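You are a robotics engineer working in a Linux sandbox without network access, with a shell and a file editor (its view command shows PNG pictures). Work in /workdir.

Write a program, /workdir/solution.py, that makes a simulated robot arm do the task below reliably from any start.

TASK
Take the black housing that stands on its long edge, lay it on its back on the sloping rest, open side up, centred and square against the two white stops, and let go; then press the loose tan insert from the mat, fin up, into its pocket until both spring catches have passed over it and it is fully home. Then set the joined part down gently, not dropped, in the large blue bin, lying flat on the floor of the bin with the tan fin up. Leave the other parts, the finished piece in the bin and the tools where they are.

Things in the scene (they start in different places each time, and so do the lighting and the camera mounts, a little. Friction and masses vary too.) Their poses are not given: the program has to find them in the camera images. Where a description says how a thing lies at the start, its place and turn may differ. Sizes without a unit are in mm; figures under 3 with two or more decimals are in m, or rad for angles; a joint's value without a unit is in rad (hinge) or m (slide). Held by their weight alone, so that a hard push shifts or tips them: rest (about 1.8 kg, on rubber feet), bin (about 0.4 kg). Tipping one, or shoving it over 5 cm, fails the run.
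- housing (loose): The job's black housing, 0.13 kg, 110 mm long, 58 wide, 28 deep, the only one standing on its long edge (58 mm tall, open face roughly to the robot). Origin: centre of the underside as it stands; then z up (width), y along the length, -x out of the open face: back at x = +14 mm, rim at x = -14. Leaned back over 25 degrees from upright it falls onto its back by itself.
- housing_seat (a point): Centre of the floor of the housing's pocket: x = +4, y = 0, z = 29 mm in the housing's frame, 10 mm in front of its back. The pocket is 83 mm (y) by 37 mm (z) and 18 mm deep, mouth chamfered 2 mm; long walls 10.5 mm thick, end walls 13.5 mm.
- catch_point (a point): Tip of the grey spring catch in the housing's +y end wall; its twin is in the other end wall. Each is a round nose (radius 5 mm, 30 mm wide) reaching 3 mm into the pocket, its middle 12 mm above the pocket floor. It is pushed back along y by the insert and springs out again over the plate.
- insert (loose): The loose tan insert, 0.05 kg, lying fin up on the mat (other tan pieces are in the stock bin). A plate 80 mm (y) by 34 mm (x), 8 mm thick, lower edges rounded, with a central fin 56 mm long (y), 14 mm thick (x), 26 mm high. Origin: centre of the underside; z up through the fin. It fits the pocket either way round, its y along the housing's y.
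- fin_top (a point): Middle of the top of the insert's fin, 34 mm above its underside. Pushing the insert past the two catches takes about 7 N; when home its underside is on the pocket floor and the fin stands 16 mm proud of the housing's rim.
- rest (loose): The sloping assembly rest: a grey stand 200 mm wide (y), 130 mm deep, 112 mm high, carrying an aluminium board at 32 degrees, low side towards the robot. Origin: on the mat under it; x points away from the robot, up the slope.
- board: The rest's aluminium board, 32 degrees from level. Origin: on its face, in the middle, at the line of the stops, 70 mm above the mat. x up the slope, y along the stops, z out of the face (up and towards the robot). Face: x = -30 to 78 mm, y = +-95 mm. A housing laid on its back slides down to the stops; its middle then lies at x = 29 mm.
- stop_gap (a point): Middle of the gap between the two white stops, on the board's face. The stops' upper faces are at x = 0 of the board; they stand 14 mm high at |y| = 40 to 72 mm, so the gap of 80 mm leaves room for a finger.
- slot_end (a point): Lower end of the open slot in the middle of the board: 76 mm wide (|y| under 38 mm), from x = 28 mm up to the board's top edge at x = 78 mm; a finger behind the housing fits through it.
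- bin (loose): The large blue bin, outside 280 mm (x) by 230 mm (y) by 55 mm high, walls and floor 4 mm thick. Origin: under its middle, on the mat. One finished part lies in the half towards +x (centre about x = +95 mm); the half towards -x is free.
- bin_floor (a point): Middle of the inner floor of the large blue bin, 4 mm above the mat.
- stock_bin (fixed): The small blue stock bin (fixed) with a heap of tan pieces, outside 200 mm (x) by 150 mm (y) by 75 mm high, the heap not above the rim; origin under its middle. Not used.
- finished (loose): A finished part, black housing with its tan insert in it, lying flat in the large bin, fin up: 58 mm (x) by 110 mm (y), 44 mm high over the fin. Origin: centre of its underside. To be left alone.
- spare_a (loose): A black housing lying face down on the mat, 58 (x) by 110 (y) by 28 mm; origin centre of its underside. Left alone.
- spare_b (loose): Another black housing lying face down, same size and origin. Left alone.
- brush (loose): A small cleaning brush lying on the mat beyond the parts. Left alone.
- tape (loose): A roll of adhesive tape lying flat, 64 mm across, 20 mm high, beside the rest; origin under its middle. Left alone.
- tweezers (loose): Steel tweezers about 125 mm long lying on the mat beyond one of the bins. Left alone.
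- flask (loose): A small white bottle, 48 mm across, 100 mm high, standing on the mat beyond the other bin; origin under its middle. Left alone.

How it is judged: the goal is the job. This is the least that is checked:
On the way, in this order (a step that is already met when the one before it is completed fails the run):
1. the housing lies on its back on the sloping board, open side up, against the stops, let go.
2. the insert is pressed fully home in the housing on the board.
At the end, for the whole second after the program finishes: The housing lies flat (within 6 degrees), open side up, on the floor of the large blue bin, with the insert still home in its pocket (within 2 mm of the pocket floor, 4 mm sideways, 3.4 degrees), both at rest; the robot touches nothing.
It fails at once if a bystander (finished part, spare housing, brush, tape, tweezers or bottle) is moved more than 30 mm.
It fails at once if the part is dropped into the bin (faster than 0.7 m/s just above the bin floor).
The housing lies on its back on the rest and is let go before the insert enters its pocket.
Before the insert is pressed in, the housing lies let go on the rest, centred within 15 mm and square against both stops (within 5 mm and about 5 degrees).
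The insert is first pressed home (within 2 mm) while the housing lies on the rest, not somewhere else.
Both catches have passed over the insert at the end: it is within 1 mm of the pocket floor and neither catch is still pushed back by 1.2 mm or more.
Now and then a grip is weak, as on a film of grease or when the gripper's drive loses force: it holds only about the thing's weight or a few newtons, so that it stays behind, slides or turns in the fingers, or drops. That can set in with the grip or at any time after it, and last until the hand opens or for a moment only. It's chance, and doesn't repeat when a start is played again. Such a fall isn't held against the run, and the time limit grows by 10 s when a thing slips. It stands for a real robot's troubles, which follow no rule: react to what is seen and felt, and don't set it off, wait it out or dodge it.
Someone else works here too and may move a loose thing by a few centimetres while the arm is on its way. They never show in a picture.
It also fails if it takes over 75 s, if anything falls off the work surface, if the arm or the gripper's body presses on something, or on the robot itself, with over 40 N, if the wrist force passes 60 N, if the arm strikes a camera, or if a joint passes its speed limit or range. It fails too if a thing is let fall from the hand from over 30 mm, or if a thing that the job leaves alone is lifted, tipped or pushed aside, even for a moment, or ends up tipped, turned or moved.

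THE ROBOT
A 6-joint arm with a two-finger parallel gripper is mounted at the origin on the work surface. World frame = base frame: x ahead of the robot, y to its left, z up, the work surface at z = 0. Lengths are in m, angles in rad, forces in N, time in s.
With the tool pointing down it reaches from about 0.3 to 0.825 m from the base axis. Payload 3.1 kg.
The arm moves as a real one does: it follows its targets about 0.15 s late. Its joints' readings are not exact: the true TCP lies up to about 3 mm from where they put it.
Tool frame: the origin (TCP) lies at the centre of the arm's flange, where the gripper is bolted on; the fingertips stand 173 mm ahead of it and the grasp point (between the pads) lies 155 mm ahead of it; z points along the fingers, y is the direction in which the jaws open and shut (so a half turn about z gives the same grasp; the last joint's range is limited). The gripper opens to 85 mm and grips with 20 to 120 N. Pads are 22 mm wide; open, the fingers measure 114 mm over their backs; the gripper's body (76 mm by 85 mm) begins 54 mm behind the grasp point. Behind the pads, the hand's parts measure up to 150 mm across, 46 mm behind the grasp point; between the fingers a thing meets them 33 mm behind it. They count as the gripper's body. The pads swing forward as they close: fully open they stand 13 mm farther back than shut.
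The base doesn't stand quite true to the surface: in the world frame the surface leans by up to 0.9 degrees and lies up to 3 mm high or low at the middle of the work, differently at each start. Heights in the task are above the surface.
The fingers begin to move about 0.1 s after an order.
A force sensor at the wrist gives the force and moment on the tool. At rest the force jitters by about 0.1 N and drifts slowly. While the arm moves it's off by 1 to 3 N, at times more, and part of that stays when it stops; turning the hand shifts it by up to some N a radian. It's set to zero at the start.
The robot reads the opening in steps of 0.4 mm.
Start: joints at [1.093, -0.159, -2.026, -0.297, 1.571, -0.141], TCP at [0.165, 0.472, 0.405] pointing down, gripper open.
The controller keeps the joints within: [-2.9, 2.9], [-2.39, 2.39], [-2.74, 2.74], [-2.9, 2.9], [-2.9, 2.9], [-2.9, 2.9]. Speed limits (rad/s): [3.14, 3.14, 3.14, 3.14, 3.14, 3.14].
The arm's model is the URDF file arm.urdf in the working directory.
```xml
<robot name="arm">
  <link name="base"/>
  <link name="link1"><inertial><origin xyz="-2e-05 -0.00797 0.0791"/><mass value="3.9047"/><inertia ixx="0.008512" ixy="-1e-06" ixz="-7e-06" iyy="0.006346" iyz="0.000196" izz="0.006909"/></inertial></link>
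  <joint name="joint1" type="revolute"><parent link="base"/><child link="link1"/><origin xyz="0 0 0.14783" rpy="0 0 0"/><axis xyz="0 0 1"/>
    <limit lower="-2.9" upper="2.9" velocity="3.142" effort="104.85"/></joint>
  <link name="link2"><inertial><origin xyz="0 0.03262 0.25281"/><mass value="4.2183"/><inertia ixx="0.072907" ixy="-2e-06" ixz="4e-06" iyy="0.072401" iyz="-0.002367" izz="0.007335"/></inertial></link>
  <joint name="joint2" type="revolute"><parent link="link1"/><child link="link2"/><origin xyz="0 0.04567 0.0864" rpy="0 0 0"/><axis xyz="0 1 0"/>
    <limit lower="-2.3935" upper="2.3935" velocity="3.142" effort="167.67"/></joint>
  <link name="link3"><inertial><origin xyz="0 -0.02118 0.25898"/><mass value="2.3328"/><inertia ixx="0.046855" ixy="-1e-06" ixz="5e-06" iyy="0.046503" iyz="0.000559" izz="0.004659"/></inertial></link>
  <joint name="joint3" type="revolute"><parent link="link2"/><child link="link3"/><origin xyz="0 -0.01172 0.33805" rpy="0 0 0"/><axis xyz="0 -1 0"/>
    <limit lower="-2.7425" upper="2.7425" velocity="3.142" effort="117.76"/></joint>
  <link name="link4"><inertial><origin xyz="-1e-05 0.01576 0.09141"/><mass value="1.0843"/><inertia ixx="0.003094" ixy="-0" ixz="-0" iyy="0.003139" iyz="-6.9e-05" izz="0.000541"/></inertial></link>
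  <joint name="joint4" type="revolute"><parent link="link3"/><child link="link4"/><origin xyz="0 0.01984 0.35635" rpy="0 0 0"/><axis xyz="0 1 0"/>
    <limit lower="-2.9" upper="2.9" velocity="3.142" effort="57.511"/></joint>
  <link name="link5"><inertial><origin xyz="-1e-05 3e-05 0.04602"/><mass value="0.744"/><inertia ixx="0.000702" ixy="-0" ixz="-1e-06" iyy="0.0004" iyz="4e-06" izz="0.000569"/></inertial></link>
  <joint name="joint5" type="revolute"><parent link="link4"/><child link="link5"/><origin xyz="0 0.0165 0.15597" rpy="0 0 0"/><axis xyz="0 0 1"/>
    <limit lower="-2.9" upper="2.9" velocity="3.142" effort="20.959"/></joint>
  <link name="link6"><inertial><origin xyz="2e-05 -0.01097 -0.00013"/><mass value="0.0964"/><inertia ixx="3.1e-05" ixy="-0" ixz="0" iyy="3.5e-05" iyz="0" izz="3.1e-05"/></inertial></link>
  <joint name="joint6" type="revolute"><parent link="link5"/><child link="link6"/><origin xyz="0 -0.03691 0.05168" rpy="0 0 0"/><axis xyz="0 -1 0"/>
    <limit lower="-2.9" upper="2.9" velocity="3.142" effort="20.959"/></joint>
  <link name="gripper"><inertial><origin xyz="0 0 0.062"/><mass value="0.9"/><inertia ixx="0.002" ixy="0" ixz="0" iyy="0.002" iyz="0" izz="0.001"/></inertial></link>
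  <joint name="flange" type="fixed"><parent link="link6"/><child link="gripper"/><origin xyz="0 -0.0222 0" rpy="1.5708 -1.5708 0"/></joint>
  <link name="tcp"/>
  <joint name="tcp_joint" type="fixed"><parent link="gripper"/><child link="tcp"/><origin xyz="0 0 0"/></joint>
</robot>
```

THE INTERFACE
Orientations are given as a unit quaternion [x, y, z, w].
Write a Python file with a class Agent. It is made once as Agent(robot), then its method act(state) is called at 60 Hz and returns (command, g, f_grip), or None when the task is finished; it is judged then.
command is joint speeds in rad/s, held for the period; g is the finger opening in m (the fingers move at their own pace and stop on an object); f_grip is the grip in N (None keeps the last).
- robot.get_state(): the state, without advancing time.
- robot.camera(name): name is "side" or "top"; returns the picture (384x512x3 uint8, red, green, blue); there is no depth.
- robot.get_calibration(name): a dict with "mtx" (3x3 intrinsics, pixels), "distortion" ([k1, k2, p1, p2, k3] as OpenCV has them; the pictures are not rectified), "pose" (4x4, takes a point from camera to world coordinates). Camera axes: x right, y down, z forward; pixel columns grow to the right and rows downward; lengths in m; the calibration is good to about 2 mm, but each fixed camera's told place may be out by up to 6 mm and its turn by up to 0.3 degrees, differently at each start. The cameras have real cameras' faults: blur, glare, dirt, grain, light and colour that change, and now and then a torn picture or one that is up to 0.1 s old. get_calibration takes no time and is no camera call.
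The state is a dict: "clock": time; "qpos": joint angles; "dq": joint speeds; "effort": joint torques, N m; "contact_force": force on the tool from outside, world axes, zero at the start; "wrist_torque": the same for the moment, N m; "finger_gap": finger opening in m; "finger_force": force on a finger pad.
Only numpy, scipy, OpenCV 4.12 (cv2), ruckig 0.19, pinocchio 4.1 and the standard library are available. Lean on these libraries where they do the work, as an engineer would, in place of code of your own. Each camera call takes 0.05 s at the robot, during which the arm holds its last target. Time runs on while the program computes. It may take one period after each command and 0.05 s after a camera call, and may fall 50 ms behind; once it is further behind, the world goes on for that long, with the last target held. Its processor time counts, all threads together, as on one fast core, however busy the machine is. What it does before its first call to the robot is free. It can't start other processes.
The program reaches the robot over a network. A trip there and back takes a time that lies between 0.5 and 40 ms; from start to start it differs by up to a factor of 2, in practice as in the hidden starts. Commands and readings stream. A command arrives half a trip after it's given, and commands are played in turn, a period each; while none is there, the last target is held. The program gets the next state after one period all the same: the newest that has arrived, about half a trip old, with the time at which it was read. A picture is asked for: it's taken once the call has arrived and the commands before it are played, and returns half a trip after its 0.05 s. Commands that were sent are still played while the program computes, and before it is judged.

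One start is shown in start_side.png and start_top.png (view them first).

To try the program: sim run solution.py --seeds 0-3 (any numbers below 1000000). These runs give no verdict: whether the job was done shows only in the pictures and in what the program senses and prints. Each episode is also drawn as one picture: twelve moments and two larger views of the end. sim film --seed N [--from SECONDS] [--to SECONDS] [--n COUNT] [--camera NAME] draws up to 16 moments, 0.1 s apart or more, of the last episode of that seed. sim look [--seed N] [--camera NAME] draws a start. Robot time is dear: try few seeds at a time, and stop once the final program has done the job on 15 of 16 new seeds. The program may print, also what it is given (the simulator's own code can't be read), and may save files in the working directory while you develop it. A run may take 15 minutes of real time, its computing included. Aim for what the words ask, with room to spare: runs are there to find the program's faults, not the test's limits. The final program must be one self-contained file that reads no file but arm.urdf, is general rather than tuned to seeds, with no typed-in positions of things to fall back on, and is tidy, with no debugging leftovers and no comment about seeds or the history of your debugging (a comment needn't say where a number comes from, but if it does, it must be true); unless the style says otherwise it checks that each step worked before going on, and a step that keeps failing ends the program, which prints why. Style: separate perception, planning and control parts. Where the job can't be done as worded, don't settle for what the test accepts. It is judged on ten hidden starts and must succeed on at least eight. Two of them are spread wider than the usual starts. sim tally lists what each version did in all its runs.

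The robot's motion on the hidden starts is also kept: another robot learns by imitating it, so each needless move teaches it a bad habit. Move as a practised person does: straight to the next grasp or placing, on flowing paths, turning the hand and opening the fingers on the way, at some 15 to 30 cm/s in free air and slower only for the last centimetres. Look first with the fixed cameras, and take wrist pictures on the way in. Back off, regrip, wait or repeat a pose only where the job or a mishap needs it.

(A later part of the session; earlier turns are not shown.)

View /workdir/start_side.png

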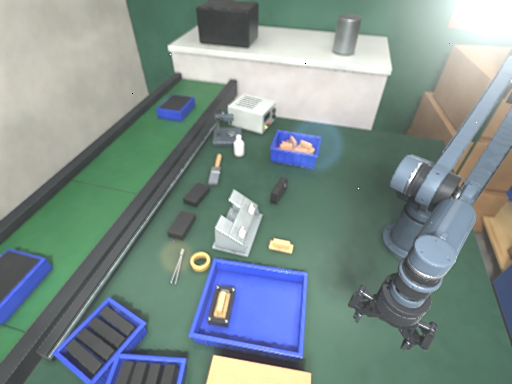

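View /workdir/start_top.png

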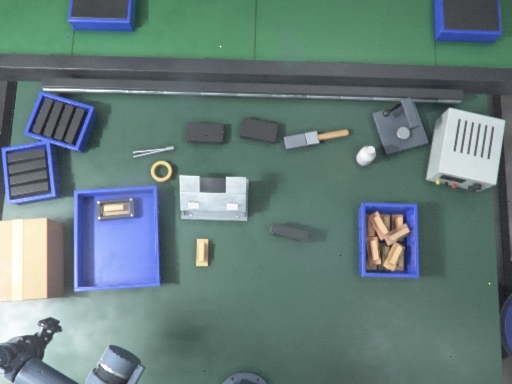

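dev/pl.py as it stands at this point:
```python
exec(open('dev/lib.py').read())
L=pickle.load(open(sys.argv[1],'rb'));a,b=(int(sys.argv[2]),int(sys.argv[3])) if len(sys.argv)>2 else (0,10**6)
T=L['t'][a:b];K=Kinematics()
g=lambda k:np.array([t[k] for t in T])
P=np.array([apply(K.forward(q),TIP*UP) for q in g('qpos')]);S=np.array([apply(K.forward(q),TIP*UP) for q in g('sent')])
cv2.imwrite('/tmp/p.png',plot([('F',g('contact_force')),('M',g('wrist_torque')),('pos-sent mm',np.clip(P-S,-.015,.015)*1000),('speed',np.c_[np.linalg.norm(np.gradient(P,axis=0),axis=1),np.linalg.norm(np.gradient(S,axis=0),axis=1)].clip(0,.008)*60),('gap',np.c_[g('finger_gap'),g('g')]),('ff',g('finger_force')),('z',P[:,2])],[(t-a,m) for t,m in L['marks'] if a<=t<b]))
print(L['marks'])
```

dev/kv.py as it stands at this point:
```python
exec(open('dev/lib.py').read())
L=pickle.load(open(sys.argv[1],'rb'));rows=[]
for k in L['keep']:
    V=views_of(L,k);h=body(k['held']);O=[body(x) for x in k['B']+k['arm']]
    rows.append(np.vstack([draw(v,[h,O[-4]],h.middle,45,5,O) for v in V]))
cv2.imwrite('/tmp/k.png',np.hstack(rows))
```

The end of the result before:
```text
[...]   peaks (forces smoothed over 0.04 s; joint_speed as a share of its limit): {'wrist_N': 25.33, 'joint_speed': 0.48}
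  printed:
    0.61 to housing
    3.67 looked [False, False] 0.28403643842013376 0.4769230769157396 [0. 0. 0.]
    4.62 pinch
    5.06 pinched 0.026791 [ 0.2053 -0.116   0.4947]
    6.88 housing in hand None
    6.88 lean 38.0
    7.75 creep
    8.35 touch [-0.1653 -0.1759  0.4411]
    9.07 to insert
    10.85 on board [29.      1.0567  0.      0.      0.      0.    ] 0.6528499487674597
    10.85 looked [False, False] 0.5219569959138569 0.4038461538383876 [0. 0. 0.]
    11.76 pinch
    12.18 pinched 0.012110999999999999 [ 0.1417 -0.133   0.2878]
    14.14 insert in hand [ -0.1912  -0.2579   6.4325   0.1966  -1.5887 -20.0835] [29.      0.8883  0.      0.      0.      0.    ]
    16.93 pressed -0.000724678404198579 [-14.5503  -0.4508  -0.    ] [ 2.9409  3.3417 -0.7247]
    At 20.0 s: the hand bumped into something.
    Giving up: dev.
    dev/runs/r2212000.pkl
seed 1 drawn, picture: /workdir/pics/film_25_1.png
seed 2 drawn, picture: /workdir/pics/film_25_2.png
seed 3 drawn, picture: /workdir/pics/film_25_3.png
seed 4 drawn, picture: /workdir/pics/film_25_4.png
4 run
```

```bash
cd /workdir; cat > dev/kv.py <<'E'
exec(open('dev/lib.py').read())
names=sys.argv[1].split(',');cols=[]
for f in sys.argv[2:]:
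  L=pickle.load(open(f,'rb'))
  for nm in names:
    for k in [k for k in L['keep'] if k['name']==nm][-1:]:
        V=views_of(L,k);h=body(k['held']);O=[body(x) for x in k['arm']]
        cols.append(np.vstack([draw(v,[h],h.middle,32,6,O) for v in V]))
while len(cols)%6: cols.append(cols[0]*0)
cv2.imwrite('/tmp/k.png',np.vstack([np.hstack(cols[i:i+6]) for i in range(0,len(cols),6)]))
E
python dev/kv.py inhand,onboard,insert dev/runs/r2212027.pkl dev/runs/r2212258.pkl dev/runs/r2212238.pkl dev/runs/r2212000.pkl; python dev/pl.py dev/runs/r2212000.pkl
```

View /tmp/k.png

View /tmp/p.png

View /workdir/pics/film_25_2.png

```text
[(1, 'to housing'), (185, 'looked'), (226, 'pinch'), (252, 'pinched'), (361, 'housing in hand'), (361, 'lean'), (394, 'creep'), (430, 'touch'), (473, 'to insert'), (580, 'on board'), (580, 'looked'), (621, 'pinch'), (646, 'pinched'), (764, 'insert in hand'), (913, 'pressed')]
```

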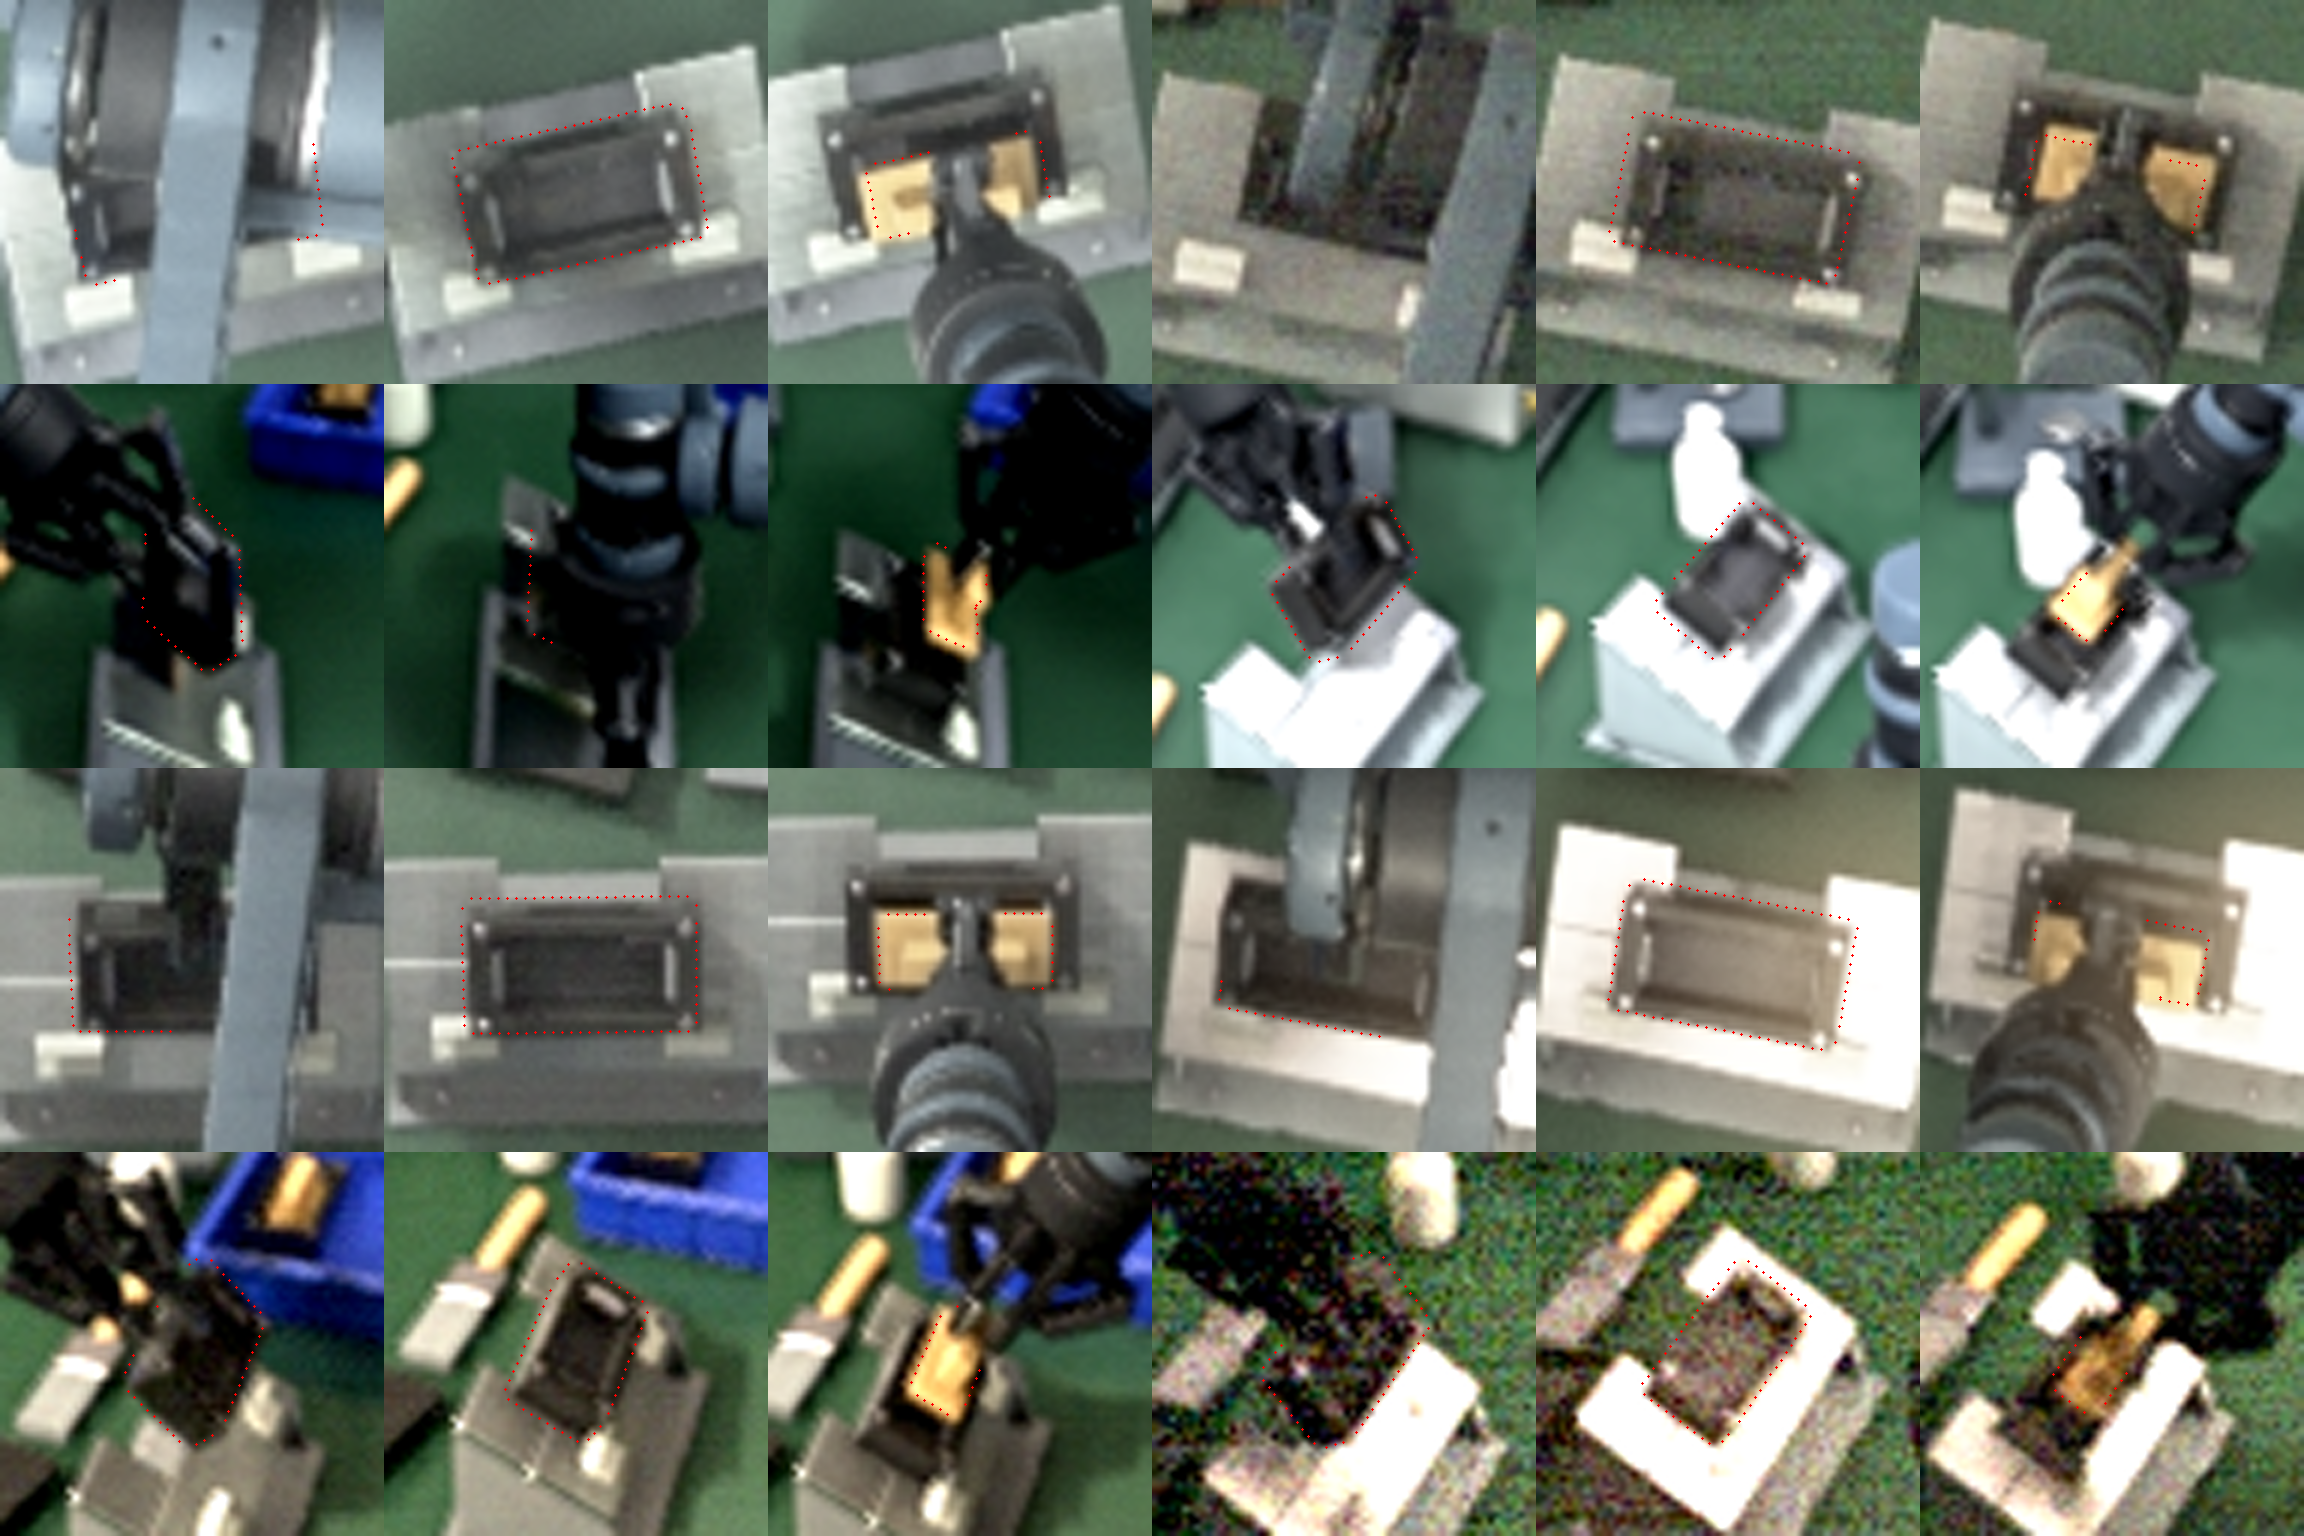

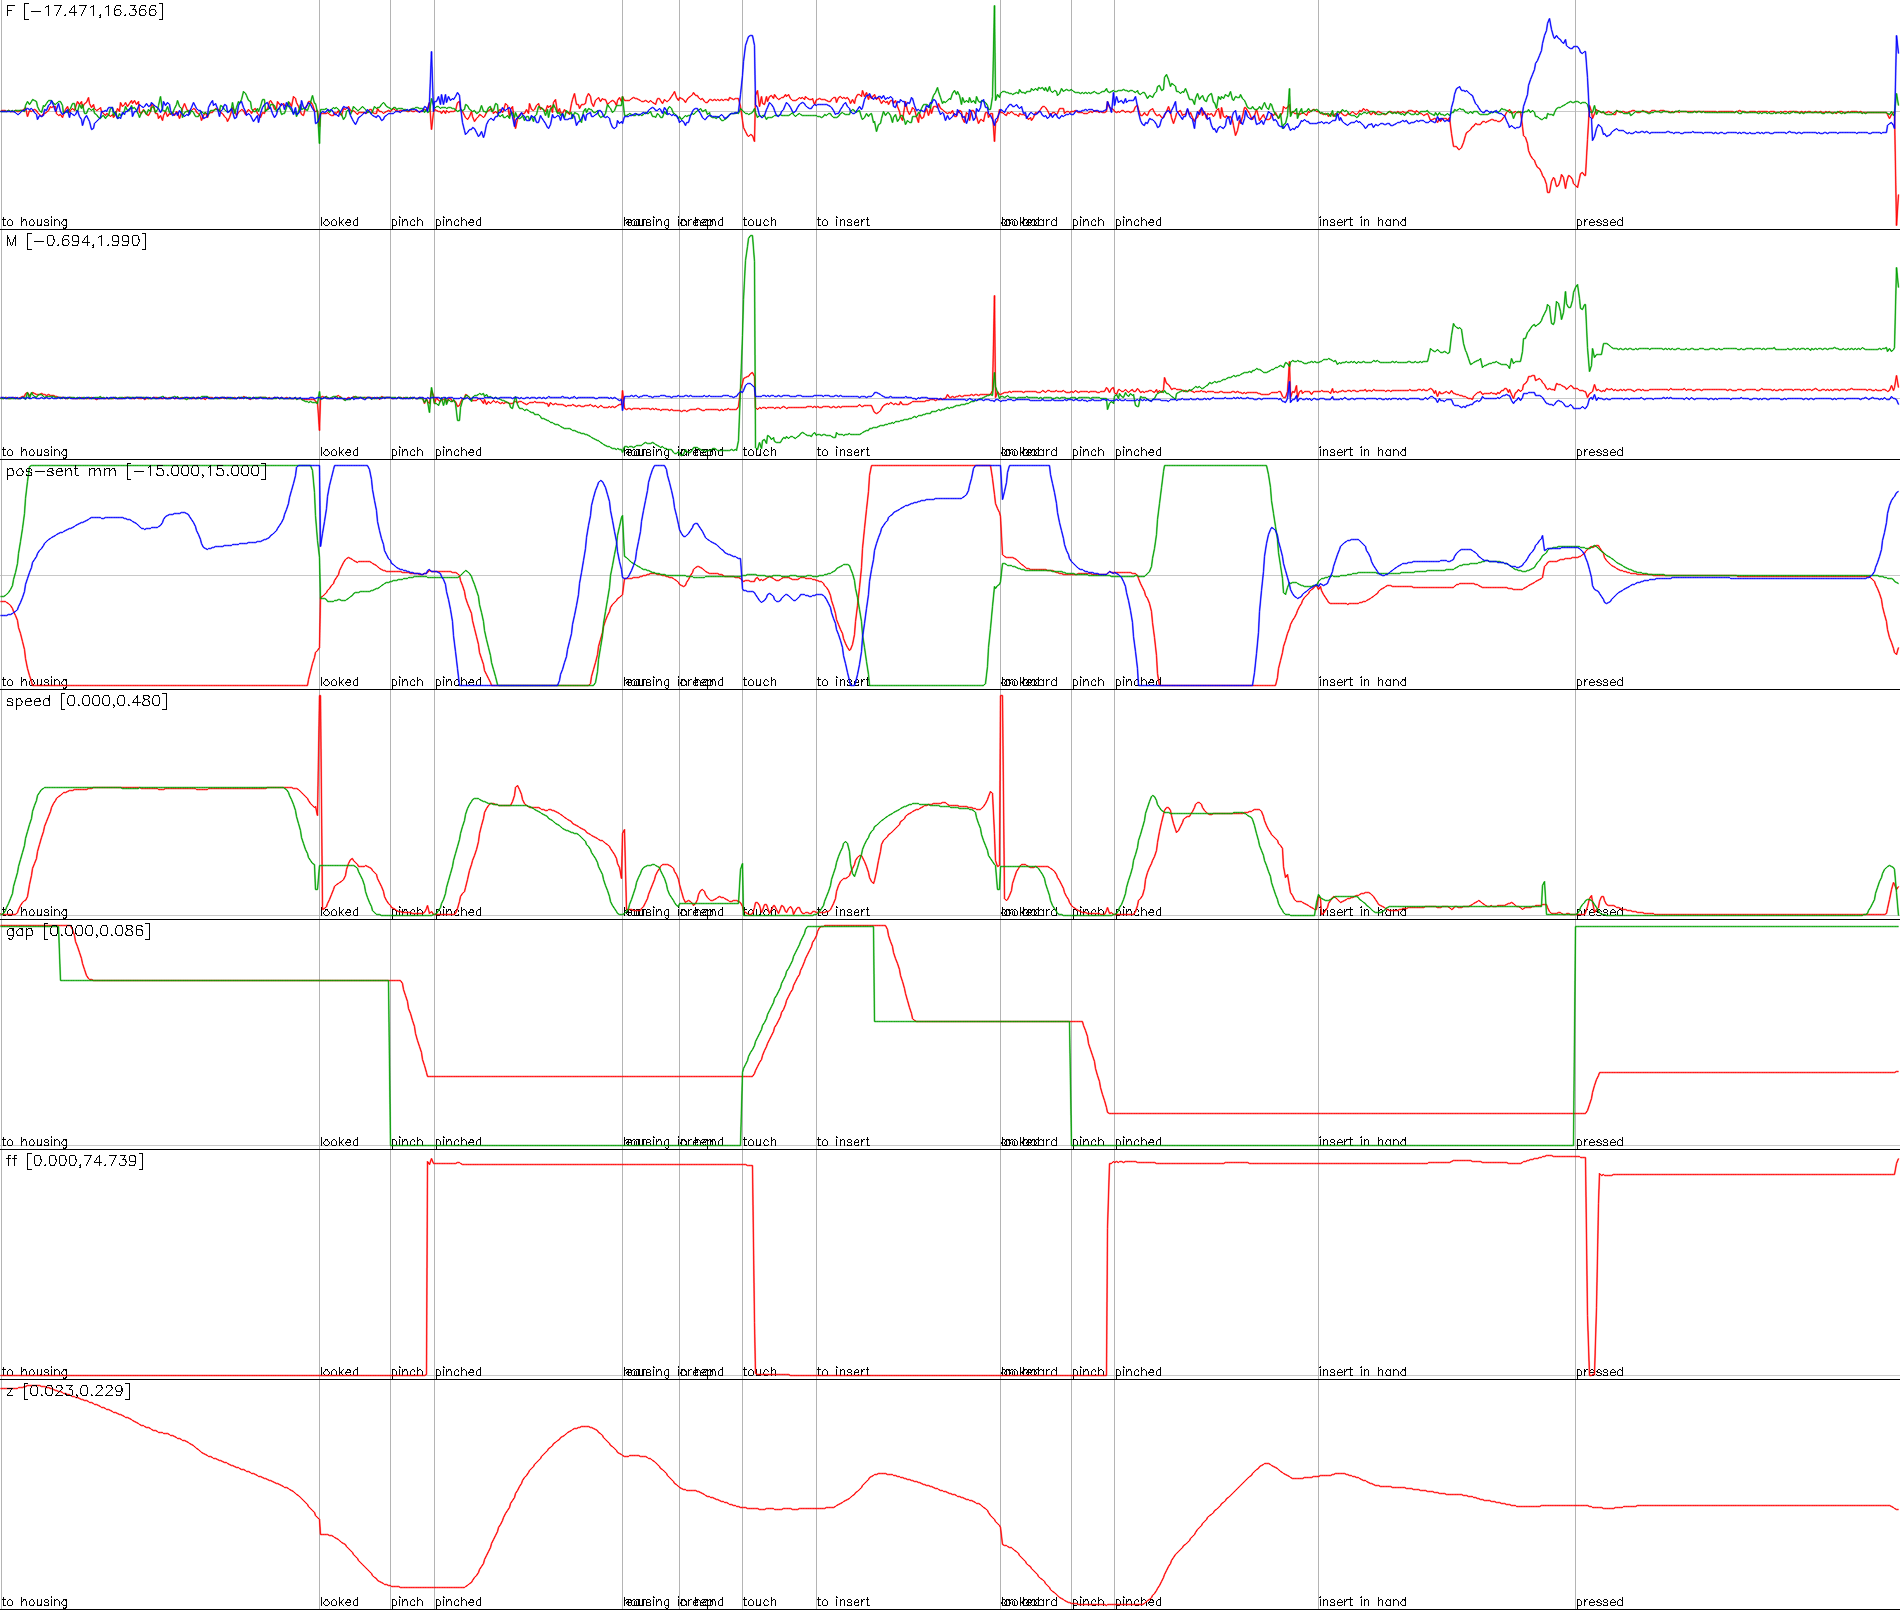

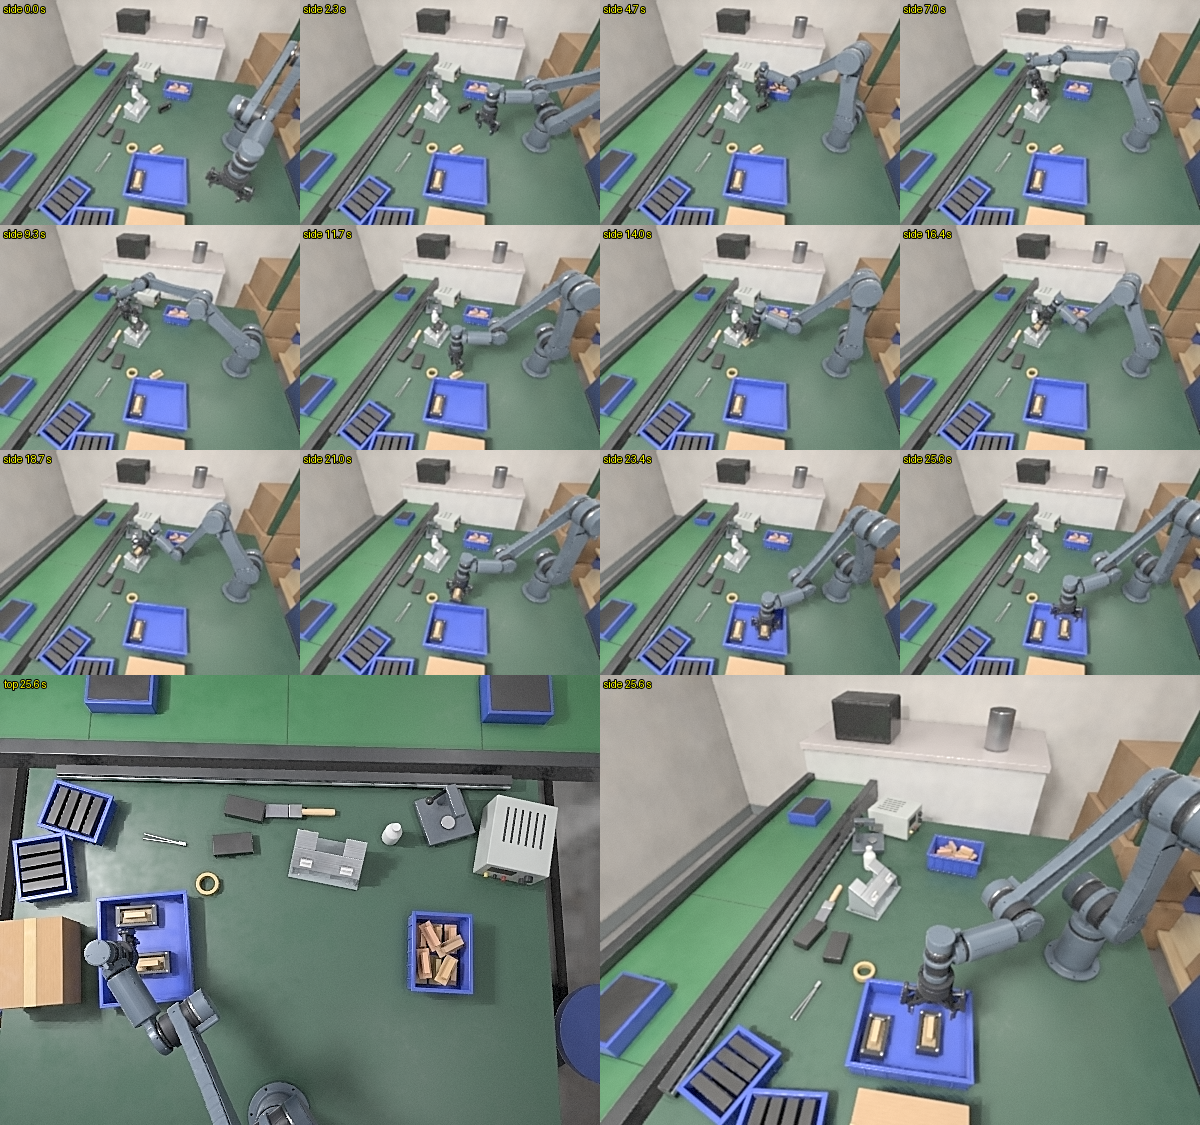

